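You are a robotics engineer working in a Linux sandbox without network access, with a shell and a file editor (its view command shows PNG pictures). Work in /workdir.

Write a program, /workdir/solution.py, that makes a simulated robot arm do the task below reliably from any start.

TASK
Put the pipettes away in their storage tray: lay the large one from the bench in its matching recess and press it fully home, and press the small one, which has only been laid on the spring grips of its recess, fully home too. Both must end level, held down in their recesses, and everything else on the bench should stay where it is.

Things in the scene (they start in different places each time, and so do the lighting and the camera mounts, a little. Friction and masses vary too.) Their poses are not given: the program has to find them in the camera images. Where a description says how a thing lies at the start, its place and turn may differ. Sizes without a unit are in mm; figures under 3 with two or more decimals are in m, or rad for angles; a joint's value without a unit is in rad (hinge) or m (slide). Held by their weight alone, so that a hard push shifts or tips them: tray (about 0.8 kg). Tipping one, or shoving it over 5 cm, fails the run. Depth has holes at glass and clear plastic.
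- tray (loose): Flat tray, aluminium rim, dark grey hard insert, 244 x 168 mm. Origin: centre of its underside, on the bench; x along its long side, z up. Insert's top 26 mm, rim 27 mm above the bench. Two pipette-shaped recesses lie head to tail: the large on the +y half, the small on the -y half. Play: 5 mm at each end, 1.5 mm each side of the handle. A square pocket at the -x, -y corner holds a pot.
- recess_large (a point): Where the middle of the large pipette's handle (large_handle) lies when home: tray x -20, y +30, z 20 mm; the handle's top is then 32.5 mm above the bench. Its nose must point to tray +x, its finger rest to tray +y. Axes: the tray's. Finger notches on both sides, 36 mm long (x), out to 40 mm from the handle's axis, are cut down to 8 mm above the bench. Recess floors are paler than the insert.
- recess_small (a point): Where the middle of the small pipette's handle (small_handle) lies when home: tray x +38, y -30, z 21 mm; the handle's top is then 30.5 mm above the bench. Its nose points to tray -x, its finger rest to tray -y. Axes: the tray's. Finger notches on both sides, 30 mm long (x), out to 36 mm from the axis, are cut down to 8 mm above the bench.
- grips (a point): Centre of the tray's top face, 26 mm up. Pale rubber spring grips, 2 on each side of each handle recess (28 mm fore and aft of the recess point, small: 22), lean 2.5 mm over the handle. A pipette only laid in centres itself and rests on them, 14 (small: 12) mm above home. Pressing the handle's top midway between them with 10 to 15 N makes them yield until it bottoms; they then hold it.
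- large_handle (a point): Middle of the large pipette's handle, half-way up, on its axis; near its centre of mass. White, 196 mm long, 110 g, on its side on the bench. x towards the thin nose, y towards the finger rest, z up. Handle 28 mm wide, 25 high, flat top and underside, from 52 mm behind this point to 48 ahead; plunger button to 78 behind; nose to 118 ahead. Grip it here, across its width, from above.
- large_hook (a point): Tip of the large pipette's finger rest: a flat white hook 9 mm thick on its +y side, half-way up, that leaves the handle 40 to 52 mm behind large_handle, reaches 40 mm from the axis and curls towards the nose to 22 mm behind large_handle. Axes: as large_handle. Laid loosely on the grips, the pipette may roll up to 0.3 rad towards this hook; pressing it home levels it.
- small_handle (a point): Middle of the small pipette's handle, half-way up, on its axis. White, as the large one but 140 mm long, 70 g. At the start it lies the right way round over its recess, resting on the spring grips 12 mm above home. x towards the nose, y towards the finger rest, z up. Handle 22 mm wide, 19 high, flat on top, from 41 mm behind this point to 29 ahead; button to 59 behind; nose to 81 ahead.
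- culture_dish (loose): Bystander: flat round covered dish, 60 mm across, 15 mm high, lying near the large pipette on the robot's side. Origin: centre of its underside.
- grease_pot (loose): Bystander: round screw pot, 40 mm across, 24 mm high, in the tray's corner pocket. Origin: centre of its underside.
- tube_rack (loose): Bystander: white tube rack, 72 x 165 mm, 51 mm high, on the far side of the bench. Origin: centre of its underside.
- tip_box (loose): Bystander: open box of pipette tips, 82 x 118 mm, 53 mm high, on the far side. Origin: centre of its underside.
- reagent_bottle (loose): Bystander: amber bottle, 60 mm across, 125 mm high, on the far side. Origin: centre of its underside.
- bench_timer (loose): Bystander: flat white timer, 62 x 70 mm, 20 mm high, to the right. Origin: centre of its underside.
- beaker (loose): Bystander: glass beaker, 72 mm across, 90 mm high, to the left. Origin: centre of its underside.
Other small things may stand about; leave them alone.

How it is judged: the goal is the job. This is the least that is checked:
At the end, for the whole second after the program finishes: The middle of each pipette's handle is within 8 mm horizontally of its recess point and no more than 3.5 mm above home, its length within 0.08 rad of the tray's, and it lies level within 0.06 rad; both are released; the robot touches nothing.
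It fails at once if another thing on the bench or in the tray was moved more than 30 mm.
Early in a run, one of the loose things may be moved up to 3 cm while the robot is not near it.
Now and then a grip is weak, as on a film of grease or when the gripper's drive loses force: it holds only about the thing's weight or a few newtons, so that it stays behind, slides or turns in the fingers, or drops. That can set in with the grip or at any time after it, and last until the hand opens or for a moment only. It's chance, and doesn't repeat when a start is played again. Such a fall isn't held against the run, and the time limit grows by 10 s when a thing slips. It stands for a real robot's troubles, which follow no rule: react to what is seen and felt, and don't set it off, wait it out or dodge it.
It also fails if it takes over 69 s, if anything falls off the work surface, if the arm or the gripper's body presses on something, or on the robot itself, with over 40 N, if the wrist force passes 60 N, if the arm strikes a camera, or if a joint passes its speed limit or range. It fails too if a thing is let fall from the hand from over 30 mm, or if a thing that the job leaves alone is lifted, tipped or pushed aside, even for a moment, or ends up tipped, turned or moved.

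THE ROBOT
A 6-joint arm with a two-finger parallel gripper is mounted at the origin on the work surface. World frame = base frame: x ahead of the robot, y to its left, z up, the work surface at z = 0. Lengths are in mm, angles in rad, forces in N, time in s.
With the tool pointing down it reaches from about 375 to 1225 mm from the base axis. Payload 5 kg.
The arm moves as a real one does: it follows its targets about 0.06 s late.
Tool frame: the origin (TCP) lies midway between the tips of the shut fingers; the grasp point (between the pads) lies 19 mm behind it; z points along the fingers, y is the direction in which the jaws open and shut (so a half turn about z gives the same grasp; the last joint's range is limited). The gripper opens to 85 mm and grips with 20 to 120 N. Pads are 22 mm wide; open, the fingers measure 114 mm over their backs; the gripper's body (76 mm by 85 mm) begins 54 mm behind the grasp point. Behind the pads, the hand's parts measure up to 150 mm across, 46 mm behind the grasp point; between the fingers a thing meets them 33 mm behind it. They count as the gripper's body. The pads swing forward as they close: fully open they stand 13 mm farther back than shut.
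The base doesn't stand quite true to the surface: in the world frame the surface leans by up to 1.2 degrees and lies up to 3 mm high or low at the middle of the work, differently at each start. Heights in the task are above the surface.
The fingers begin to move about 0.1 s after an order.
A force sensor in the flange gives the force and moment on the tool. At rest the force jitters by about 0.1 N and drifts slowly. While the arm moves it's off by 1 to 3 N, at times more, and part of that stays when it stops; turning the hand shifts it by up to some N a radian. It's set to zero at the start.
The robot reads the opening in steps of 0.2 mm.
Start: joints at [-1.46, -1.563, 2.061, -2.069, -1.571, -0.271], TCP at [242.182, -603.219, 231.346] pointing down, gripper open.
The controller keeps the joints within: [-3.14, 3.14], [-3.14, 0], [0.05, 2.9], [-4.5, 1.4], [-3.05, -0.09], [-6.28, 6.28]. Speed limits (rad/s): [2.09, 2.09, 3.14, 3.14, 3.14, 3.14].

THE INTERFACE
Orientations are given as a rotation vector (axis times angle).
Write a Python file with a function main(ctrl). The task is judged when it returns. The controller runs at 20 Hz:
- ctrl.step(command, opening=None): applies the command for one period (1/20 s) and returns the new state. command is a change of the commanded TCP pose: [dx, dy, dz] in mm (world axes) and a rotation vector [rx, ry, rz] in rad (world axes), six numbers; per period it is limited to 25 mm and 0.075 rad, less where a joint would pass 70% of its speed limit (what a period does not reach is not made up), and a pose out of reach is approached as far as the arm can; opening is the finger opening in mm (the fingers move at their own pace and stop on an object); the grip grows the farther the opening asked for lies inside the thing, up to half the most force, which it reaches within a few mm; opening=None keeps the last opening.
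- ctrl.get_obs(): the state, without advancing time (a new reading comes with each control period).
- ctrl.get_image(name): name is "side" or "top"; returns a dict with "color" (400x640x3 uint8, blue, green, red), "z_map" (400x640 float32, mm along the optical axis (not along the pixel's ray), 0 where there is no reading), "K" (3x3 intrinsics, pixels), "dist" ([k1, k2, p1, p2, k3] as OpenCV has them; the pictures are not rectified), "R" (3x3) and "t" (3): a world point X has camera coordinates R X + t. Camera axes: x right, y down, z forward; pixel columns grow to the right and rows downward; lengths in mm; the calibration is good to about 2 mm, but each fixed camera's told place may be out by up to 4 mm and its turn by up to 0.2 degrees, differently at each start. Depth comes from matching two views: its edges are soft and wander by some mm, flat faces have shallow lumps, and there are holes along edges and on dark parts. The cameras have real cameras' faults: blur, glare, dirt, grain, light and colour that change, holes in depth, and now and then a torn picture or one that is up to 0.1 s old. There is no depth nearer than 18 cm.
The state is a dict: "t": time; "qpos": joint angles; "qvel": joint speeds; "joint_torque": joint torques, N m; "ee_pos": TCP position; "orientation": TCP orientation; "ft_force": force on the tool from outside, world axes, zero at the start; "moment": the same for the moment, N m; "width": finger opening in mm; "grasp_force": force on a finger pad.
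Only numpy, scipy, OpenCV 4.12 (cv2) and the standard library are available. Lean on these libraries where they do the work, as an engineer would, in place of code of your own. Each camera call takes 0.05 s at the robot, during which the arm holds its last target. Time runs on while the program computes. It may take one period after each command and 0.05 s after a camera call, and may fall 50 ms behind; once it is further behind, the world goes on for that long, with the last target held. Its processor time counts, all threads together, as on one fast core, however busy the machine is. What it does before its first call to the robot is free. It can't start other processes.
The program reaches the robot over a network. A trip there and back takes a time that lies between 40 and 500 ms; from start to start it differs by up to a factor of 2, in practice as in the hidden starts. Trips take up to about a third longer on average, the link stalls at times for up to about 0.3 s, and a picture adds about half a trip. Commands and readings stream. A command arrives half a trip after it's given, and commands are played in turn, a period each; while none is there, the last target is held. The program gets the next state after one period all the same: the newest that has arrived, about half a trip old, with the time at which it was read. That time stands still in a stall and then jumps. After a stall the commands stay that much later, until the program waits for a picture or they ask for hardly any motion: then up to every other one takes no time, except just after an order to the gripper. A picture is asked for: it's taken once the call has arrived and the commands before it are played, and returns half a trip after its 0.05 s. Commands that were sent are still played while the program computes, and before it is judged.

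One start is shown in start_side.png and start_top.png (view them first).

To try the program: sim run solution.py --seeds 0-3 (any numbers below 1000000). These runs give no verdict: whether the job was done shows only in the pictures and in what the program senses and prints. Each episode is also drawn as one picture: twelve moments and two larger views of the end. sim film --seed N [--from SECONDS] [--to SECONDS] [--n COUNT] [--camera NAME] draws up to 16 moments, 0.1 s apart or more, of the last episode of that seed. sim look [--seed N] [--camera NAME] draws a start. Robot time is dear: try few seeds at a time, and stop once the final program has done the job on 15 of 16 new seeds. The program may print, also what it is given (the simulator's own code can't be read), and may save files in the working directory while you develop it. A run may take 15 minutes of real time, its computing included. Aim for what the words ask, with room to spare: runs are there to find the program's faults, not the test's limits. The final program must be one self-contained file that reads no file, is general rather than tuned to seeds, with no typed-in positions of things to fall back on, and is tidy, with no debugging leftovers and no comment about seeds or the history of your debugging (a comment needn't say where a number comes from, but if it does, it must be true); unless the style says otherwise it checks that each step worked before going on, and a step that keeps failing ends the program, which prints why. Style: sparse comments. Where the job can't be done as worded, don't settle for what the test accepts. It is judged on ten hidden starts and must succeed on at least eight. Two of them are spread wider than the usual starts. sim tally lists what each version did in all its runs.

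View /workdir/start_side.png

View /workdir/start_top.png

```bash
cd /workdir; ls -la; sim --help; sim run --help; sim look --help; sim film --help; nproc; python3 -c "import matplotlib; print(matplotlib.__version__)"
```

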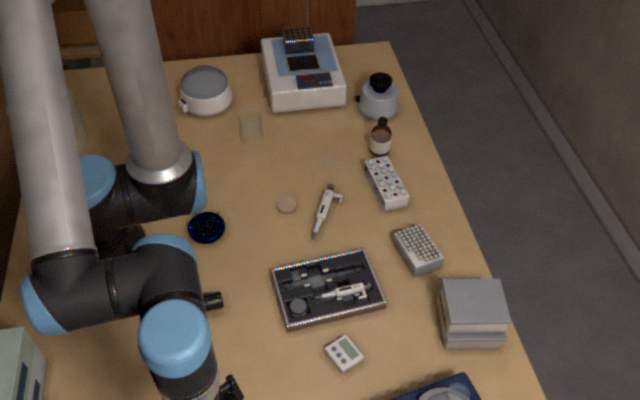

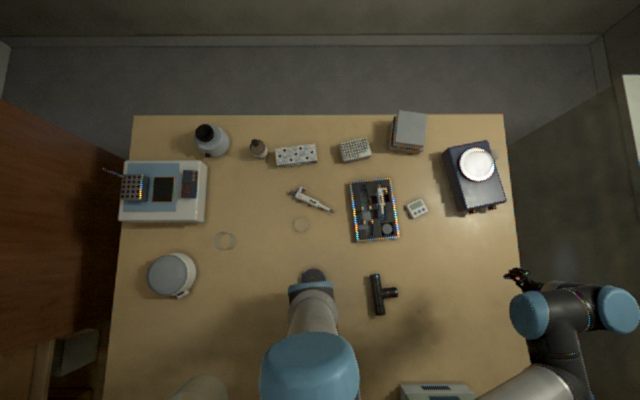

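```text
total 656
drwxr-xr-x  3 agent agent   4096 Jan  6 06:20 .
drwxr-xr-x 23 root  root    4096 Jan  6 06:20 ..
drwxr-xr-x  2 agent agent   4096 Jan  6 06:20 pics
-rw-r--r--  1 agent agent 365601 Jan  1  1970 start_side.png
-rw-r--r--  1 agent agent 289610 Jan  1  1970 start_top.png
usage: sim [-h] {run,look,film,tally} ...

positional arguments:
  {run,look,film,tally}

options:
  -h, --help            show this help message and exit
usage: sim run [-h] [--seeds SEEDS] [--film] program

positional arguments:
  program

options:
  -h, --help     show this help message and exit
  --seeds SEEDS
  --film
usage: sim look [-h] [--seed SEED] [--camera CAMERA]

options:
  -h, --help       show this help message and exit
  --seed SEED
  --camera CAMERA
usage: sim film [-h] [--seed SEED] [--from START] [--to STOP] [--n N]
                [--camera CAMERA]

options:
  -h, --help       show this help message and exit
  --seed SEED
  --from START
  --to STOP
  --n N
  --camera CAMERA
4
Traceback (most recent call last):
  File "<string>", line 1, in <module>
    import matplotlib; print(matplotlib.__version__)
    ^^^^^^^^^^^^^^^^^
ModuleNotFoundError: No module named 'matplotlib'
```

```bash
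cd /workdir; mkdir -p data; cat > cap.py <<'E'
import numpy as np, pickle, time, os
def main(ctrl):
    o=ctrl.get_obs(); print(o)
    ims=[]
    for i in range(4):
        for n in ("side","top"):
            im=ctrl.get_image(n); ims.append((n,im)); print(n,ctrl.get_obs()['t'])
    for n,im in ims[:2]:
        print(n,{k:v for k,v in im.items() if k not in('color','z_map')}, -im['R'].T@im['t'])
    k=len(os.listdir('data'))
    pickle.dump(ims,open('data/c%d_%d.pkl'%(k,int(abs(ims[0][1]['t'][0])*100)),'wb'))
E
time sim run cap.py --seeds 0-5; ls data pics; sim tally
```

```text
seed 0: ran (2.84 s)
  peaks (forces smoothed over 0.04 s; joint_speed as a share of its limit): {'wrist_N': 0.02, 'joint_speed': 0.0}
  printed:
    {'t': 0.0, 'qpos': array([-1.46001118, -1.56330603,  2.06122122, -2.06879581, -1.57079956,
           -0.271029  ]), 'qvel': array([ 0.00066311, -0.00021363, -0.00177347, -0.00012745, -0.00114554,
           -0.00013398]), 'joint_torque': array([-3.84956086e-01, -4.13970822e+01, -4.16927778e+01, -4.13903979e+00,
            1.53802776e-03,  2.89656660e-03]), 'ee_pos': array([ 242.17364269, -603.20873723,  231.33622997]), 'orientation': array([ 2.60254613e+00, -1.75952879e+00,  8.19717130e-05]), 'ft_force': array([0., 0., 0.]), 'moment': array([-7.95415457e-05, -1.11917496e-03,  6.77000572e-04]), 'grasp_force': 0.0, 'width': 85.32000000000001}
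    side 0.1417
    top 0.3417
    side 0.5417
    top 0.725
    side 0.925
    top 1.1083
    side 1.3083
    top 1.5
    side {'K': array([[606.3,   0. , 316.5],
           [  0. , 606.3, 205. ],
           [  0. ,   0. ,   1. ]]), 'dist': array([0.0227, 0.    , 0.    , 0.    , 0.    ]), 'R': array([[ 0.98142903, -0.19179547,  0.00339866],
           [-0.14156973, -0.73614897, -0.66184795],
           [ 0.12944136,  0.64907565, -0.7496304 ]]), 't': array([-554.17365942,  109.94509238, 1553.42518691])} [  358.36955056 -1033.64249414  1239.14512427]
    top {'K': array([[291.01111111,   0.        , 317.72777778],
           [  0.        , 291.01111111, 204.23333333],
           [  0.        ,   0.        ,   1.        ]]), 'dist': array([0., 0., 0., 0., 0.]), 'R': array([[-0.00587097, -0.99994035, -0.00921059],
           [-0.98167375,  0.00751771, -0.19042095],
           [ 0.19047883,  0.00792384, -0.98165932]]), 't': array([  -6.44852413,  561.25111281, 1088.61011287])} [ 343.57043924  -19.29343638 1175.45884212]
seed 1: ran (2.9 s)
  peaks (forces smoothed over 0.04 s; joint_speed as a share of its limit): {'wrist_N': 0.04, 'joint_speed': 0.0}
  printed:
    {'t': 0.0, 'qpos': array([-1.45999767, -1.56329361,  2.0612025 , -2.06880949, -1.57079565,
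           -0.27099321]), 'qvel': array([-3.67239591e-04,  5.06757562e-05, -1.44359804e-03,  3.96867084e-06,
           -2.49501059e-04,  1.35662477e-03]), 'joint_torque': array([ 6.99596658e-01, -4.21775796e+01, -4.14553449e+01, -4.11604291e+00,
            4.56581114e-02,  7.13122233e-03]), 'ee_pos': array([ 242.18458945, -603.22037605,  231.34173063]), 'orientation': array([ 2.60251602e+00, -1.75955070e+00,  1.06987957e-04]), 'ft_force': array([0., 0., 0.]), 'moment': array([0.01297187, 0.00864742, 0.00488794]), 'grasp_force': 0.0, 'width': 85.32000000000001}
    side 0.1583
    top 0.3583
    side 0.55
    top 0.7583
    side 0.9583
    top 1.15
    side 1.35
    top 1.55
    side {'K': array([[606.3,   0. , 316.5],
           [  0. , 606.3, 205. ],
           [  0. ,   0. ,   1. ]]), 'dist': array([0.0227, 0.    , 0.    , 0.    , 0.    ]), 'R': array([[ 0.97526968, -0.21834651, -0.03426153],
           [-0.18866896, -0.74171724, -0.64362999],
           [ 0.11512199,  0.6341769 , -0.76456954]]), 't': array([-544.84618978,  141.70181003, 1561.07883954])} [  378.39219795 -1003.86272705  1266.08960445]
    top {'K': array([[291.01111111,   0.        , 317.72777778],
           [  0.        , 291.01111111, 204.23333333],
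           [  0.        ,   0.        ,   1.        ]]), 'dist': array([0., 0., 0., 0., 0.]), 'R': array([[-0.04209173, -0.99909526, -0.00607793],
           [-0.98231341,  0.04249407, -0.18235848],
           [ 0.18245177, -0.00170535, -0.98321333]]), 't': array([  26.85200862,  560.24841303, 1115.36976479])} [ 347.96859232    4.92257429 1198.9756686 ]
seed 2: ran (2.64 s)
  peaks (forces smoothed over 0.04 s; joint_speed as a share of its limit): {'wrist_N': 0.05, 'joint_speed': 0.0}
  printed:
    {'t': 0.0, 'qpos': array([-1.45997948, -1.56329318,  2.06121095, -2.06879717, -1.5708104 ,
           -0.27098257]), 'qvel': array([-0.00045997, -0.00054302,  0.0008961 ,  0.00020811,  0.00129138,
           -0.00107407]), 'joint_torque': array([-6.41574676e-01, -4.12378234e+01, -4.17450509e+01, -4.14384910e+00,
           -6.54745566e-03, -5.50137994e-03]), 'ee_pos': array([ 242.19039054, -603.20818739,  231.3347297 ]), 'orientation': array([ 2.60252812e+00, -1.75954455e+00,  6.77605855e-05]), 'ft_force': array([0., 0., 0.]), 'moment': array([-0.00019913,  0.00188453,  0.00142111]), 'grasp_force': 0.0, 'width': 85.32000000000001}
    side 0.125
    top 0.3
    side 0.4667
    top 0.6333
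    side 0.8
    top 0.9667
    side 1.1333
    top 1.3
    side {'K': array([[606.3,   0. , 316.5],
           [  0. , 606.3, 205. ],
           [  0. ,   0. ,   1. ]]), 'dist': array([0.0227, 0.    , 0.    , 0.    , 0.    ]), 'R': array([[ 0.97813477, -0.20775856,  0.00942113],
           [-0.15260274, -0.74776176, -0.64619251],
           [ 0.14129679,  0.63062566, -0.7631163 ]]), 't': array([-564.97345698,  109.71281819, 1561.80087984])} [  348.68520655 -1020.25074101  1268.05400123]
    top {'K': array([[291.01111111,   0.        , 317.72777778],
           [  0.        , 291.01111111, 204.23333333],
           [  0.        ,   0.        ,   1.        ]]), 'dist': array([0., 0., 0., 0., 0.]), 'R': array([[ 0.01460756, -0.99978589,  0.01465615],
           [-0.98032245, -0.01720596, -0.19665159],
           [ 0.19686166, -0.01149515, -0.98036389]]), 't': array([ -17.52452347,  562.58083377, 1108.25715075])} [ 333.5932755     4.89856038 1197.38454403]
seed 3: ran (2.98 s)
  peaks (forces smoothed over 0.04 s; joint_speed as a share of its limit): {'wrist_N': 0.03, 'joint_speed': 0.0}
  printed:
    {'t': 0.0, 'qpos': array([-1.45999244, -1.5632956 ,  2.06119748, -2.06879858, -1.57077759,
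           -0.27100036]), 'qvel': array([-0.00048069,  0.00065448,  0.00034801,  0.00089808, -0.00010512,
           -0.00055953]), 'joint_torque': array([-9.61665630e-01, -4.19815139e+01, -4.15212404e+01, -4.11433196e+00,
           -3.42885467e-02, -1.10538911e-03]), 'ee_pos': array([ 242.19289868, -603.21809194,  231.34478717]), 'orientation': array([ 2.60253908e+00, -1.75954280e+00,  1.24609279e-04]), 'ft_force': array([0., 0., 0.]), 'moment': array([-0.01021204,  0.00159949,  0.00778489]), 'grasp_force': 0.0, 'width': 85.32000000000001}
    side 0.1583
    top 0.3667
    side 0.575
    top 0.7917
    side 1.0
    top 1.2083
    side 1.4083
    top 1.625
    side {'K': array([[606.3,   0. , 316.5],
           [  0. , 606.3, 205. ],
           [  0. ,   0. ,   1. ]]), 'dist': array([0.0227, 0.    , 0.    , 0.    , 0.    ]), 'R': array([[ 0.97881716, -0.20317959,  0.02519976],
           [-0.13754917, -0.74377228, -0.65412768],
           [ 0.15164828,  0.63680519, -0.75596425]]), 't': array([-541.5680038 ,  103.34005672, 1526.08952539])} [  312.88154087 -1004.9958244   1234.91410386]
    top {'K': array([[291.01111111,   0.        , 317.72777778],
           [  0.        , 291.01111111, 204.23333333],
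           [  0.        ,   0.        ,   1.        ]]), 'dist': array([0., 0., 0., 0., 0.]), 'R': array([[ 0.02324185, -0.99964788, -0.01280329],
           [-0.9826659 , -0.02048718, -0.18424984],
           [ 0.18392266,  0.01686366, -0.98279605]]), 't': array([   5.38120178,  541.46011627, 1112.591255  ])} [ 327.31858181   -2.29006624 1193.28312531]
seed 4: ran (2.38 s)
  peaks (forces smoothed over 0.04 s; joint_speed as a share of its limit): {'wrist_N': 0.03, 'joint_speed': 0.0}
  printed:
    {'t': 0.0, 'qpos': array([-1.45999437, -1.56329308,  2.06120723, -2.06878793, -1.57079296,
           -0.27100111]), 'qvel': array([-2.74253272e-05,  2.97210657e-04, -5.53549799e-04, -4.41374452e-04,
           -1.13057105e-03,  5.61799886e-04]), 'joint_torque': array([ 6.06975260e-01, -4.24106040e+01, -4.13976356e+01, -4.10861142e+00,
            2.18093374e-02, -4.21212427e-03]), 'ee_pos': array([ 242.18637452, -603.21065757,  231.33587171]), 'orientation': array([ 2.60254424e+00, -1.75954853e+00,  8.28997070e-05]), 'ft_force': array([0., 0., 0.]), 'moment': array([ 0.00181154, -0.00338817,  0.01585499]), 'grasp_force': 0.0, 'width': 85.32000000000001}
    side 0.1083
    top 0.25
    side 0.3833
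    top 0.5083
    side 0.6583
    top 0.7917
    side 0.925
    top 1.0583
    side {'K': array([[606.3,   0. , 316.5],
           [  0. , 606.3, 205. ],
           [  0. ,   0. ,   1. ]]), 'dist': array([0.0227, 0.    , 0.    , 0.    , 0.    ]), 'R': array([[ 0.98760569, -0.15660784, -0.01043975],
           [-0.12654204, -0.75512329, -0.64325417],
           [ 0.09285535,  0.63660255, -0.76558153]]), 't': array([-530.87377852,  100.1703827 , 1601.75930009])} [  388.23780934 -1027.18205492  1285.17016739]
    top {'K': array([[291.01111111,   0.        , 317.72777778],
           [  0.        , 291.01111111, 204.23333333],
           [  0.        ,   0.        ,   1.        ]]), 'dist': array([0., 0., 0., 0., 0.]), 'R': array([[ 0.09506743, -0.99545119,  0.00625409],
           [-0.97748363, -0.09453672, -0.18864933],
           [ 0.18838244,  0.01182114, -0.9820246 ]]), 't': array([ -45.07428508,  562.12041657, 1119.1635572 ])} [ 342.91783475   -4.95801948 1205.37168471]
seed 5: ran (2.68 s)
  peaks (forces smoothed over 0.04 s; joint_speed as a share of its limit): {'wrist_N': 0.05, 'joint_speed': 0.0}
  printed:
    {'t': 0.0, 'qpos': array([-1.45999162, -1.56330735,  2.06120368, -2.06881912, -1.57079035,
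           -0.27101845]), 'qvel': array([ 9.35876535e-05,  1.28731908e-03,  2.74163620e-04, -2.11540548e-03,
            5.57664848e-04, -2.04615309e-04]), 'joint_torque': array([-6.16419065e-01, -4.09806816e+01, -4.18365494e+01, -4.14478019e+00,
           -8.11805837e-03,  3.76178506e-03]), 'ee_pos': array([ 242.18992145, -603.22016898,  231.35075657]), 'orientation': array([ 2.60253240e+00, -1.75950245e+00,  1.35920240e-04]), 'ft_force': array([0., 0., 0.]), 'moment': array([-0.0152587 , -0.00536665, -0.00130178]), 'grasp_force': 0.0, 'width': 85.32000000000001}
    side 0.1333
    top 0.3
    side 0.475
    top 0.65
    side 0.825
    top 1.0
    side 1.1667
    top 1.3417
    side {'K': array([[606.3,   0. , 316.5],
           [  0. , 606.3, 205. ],
           [  0. ,   0. ,   1. ]]), 'dist': array([0.0227, 0.    , 0.    , 0.    , 0.    ]), 'R': array([[ 0.97413823, -0.22494194, -0.02135039],
           [-0.18167618, -0.72356491, -0.6659186 ],
           [ 0.13434463,  0.65257563, -0.74571883]]), 't': array([-538.2335804 ,  147.97518756, 1556.85668474])} [  342.04213315 -1029.96837692  1248.02528088]
    top {'K': array([[291.01111111,   0.        , 317.72777778],
           [  0.        , 291.01111111, 204.23333333],
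           [  0.        ,   0.        ,   1.        ]]), 'dist': array([0., 0., 0., 0., 0.]), 'R': array([[-1.46710649e-02, -9.99892138e-01, -6.87335195e-04],
           [-9.82440391e-01,  1.45428659e-02, -1.86009095e-01],
           [ 1.85999027e-01, -2.05368564e-03, -9.82547782e-01]]), 't': array([   1.48246188,  552.25711893, 1102.66695662])} [ 337.48646774   -4.28456796 1186.14883842]
6 run
data:
c0_54156.pkl
c1_56497.pkl
c2_54484.pkl
c3_55417.pkl
c4_53087.pkl
c5_53823.pkl

pics:
version 1, cap.py: 6 runs, on seeds 0-5; peak wrist force 0 N, highest fall 0 mm, largest shift of a thing to be left alone 0 mm
The program as it stands hasn't run.

real	0m29.005s
user	0m0.032s
sys	0m0.012s
```

```bash
cd /workdir; cat > viz.py <<'E'
import numpy as np, cv2, pickle, glob
def ortho(im,z,x0=400,x1=900,y0=-350,y1=350,res=1.0,what='color'):
    xs=np.arange(x1,x0,-res); ys=np.arange(y1,y0,-res)
    X,Y=np.meshgrid(xs,ys,indexing='ij')
    P=np.stack([X,Y,np.full_like(X,z)],-1).reshape(-1,3)
    c=P@im['R'].T+im['t']; u=c[:,:2]/c[:,2:]; u=u*(1+im['dist'][0]*(u**2).sum(1,keepdims=True))
    uv=(u*im['K'][0,0]+im['K'][:2,2]).reshape(*X.shape,2).astype(np.float32)
    return cv2.remap(im[what],uv,None,cv2.INTER_CUBIC if what=='color' else cv2.INTER_NEAREST)
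def cloud(im):
    v,u=np.mgrid[:400,:640]
    r=cv2.undistortPoints(np.stack([u,v],-1).reshape(-1,1,2).astype(float),im['K'],im['dist']).reshape(400,640,2)
    z=im['z_map']; c=np.dstack([r*z[...,None],z]); P=(c-im['t'])@im['R']; P[z==0]=np.nan
    return P
if __name__=='__main__':
  for i,f in enumerate(sorted(glob.glob('data/c*.pkl'))):
    ims=pickle.load(open(f,'rb')); rows=[]
    for n,im in ims[:2]:
        h=cloud(im)[...,2]
        im['h']=cv2.applyColorMap(np.clip(np.nan_to_num((h+15)*4),0,255).astype(np.uint8),cv2.COLORMAP_TURBO)
        rows.append(np.hstack([ortho(im,25),ortho(im,25,what='h')]))
    cv2.imwrite(f'pics/o{i}.png',np.vstack(rows))
E
python3 viz.py
```

View /workdir/pics/o3.png

View /workdir/pics/o0.png

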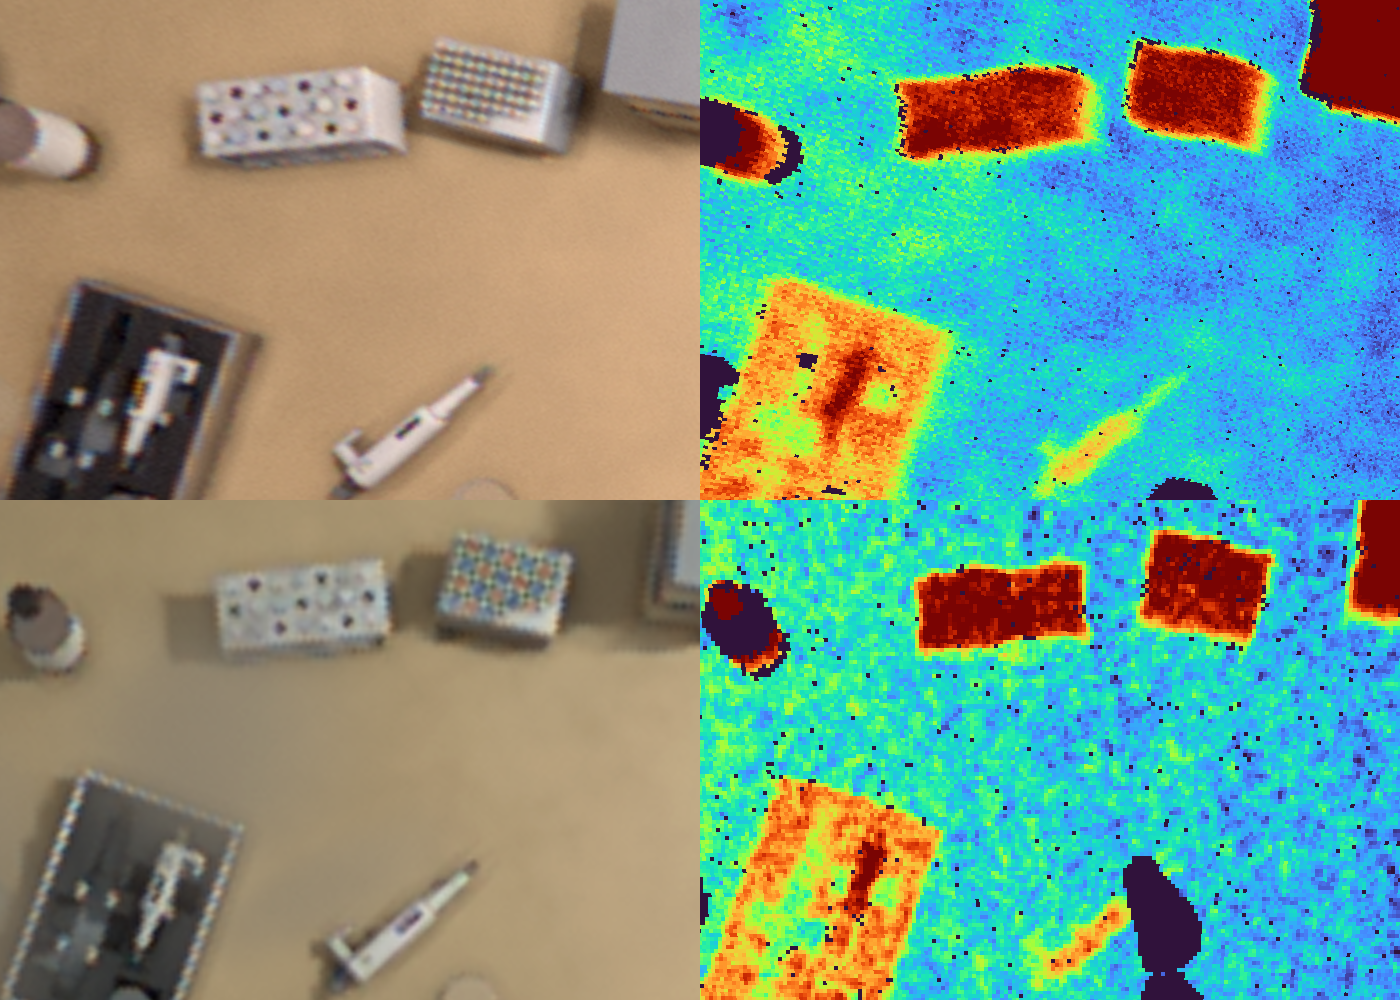

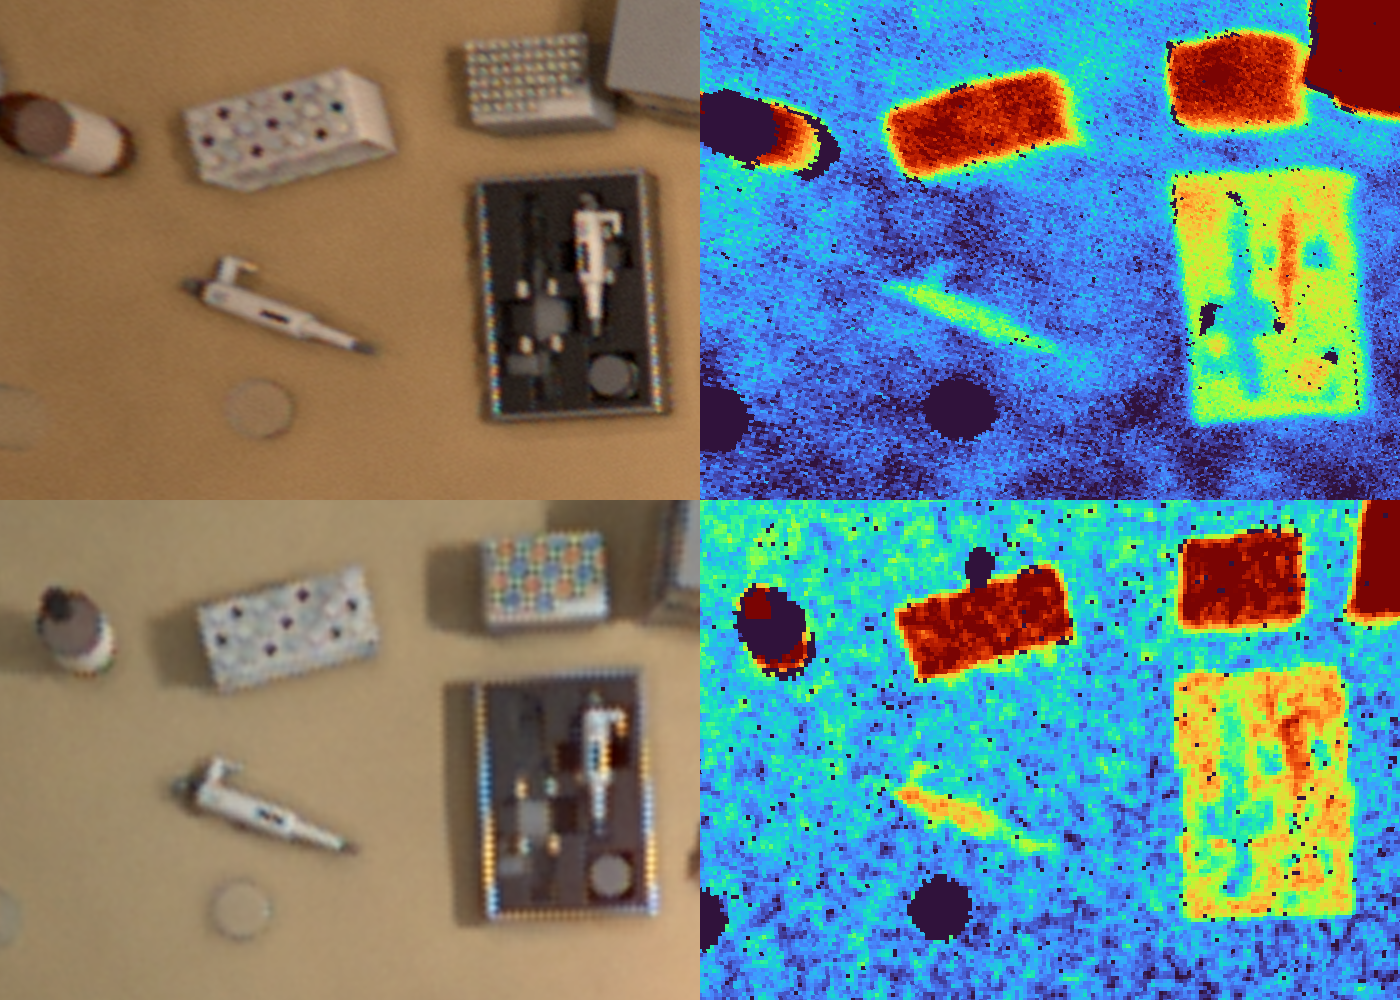

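```bash
cd /workdir; cat > v2.py <<'E'
from viz import *
rows=[]
for i,f in enumerate(sorted(glob.glob('data/c*.pkl'))):
    ims=pickle.load(open(f,'rb')); r=[]
    for n in ('side','top'):
        L=[im for m,im in ims if m==n]
        im=dict(L[0]); im['color']=np.mean([x['color'] for x in L],0).astype(np.uint8)
        r.append(ortho(im,25,250,800,-400,400,1.0))
    rows.append(np.hstack(r))
cv2.imwrite('pics/a.png',np.vstack(rows[:3]));cv2.imwrite('pics/b.png',np.vstack(rows[3:]))
E
python3 v2.py
```

View /workdir/pics/a.png

View /workdir/pics/b.png

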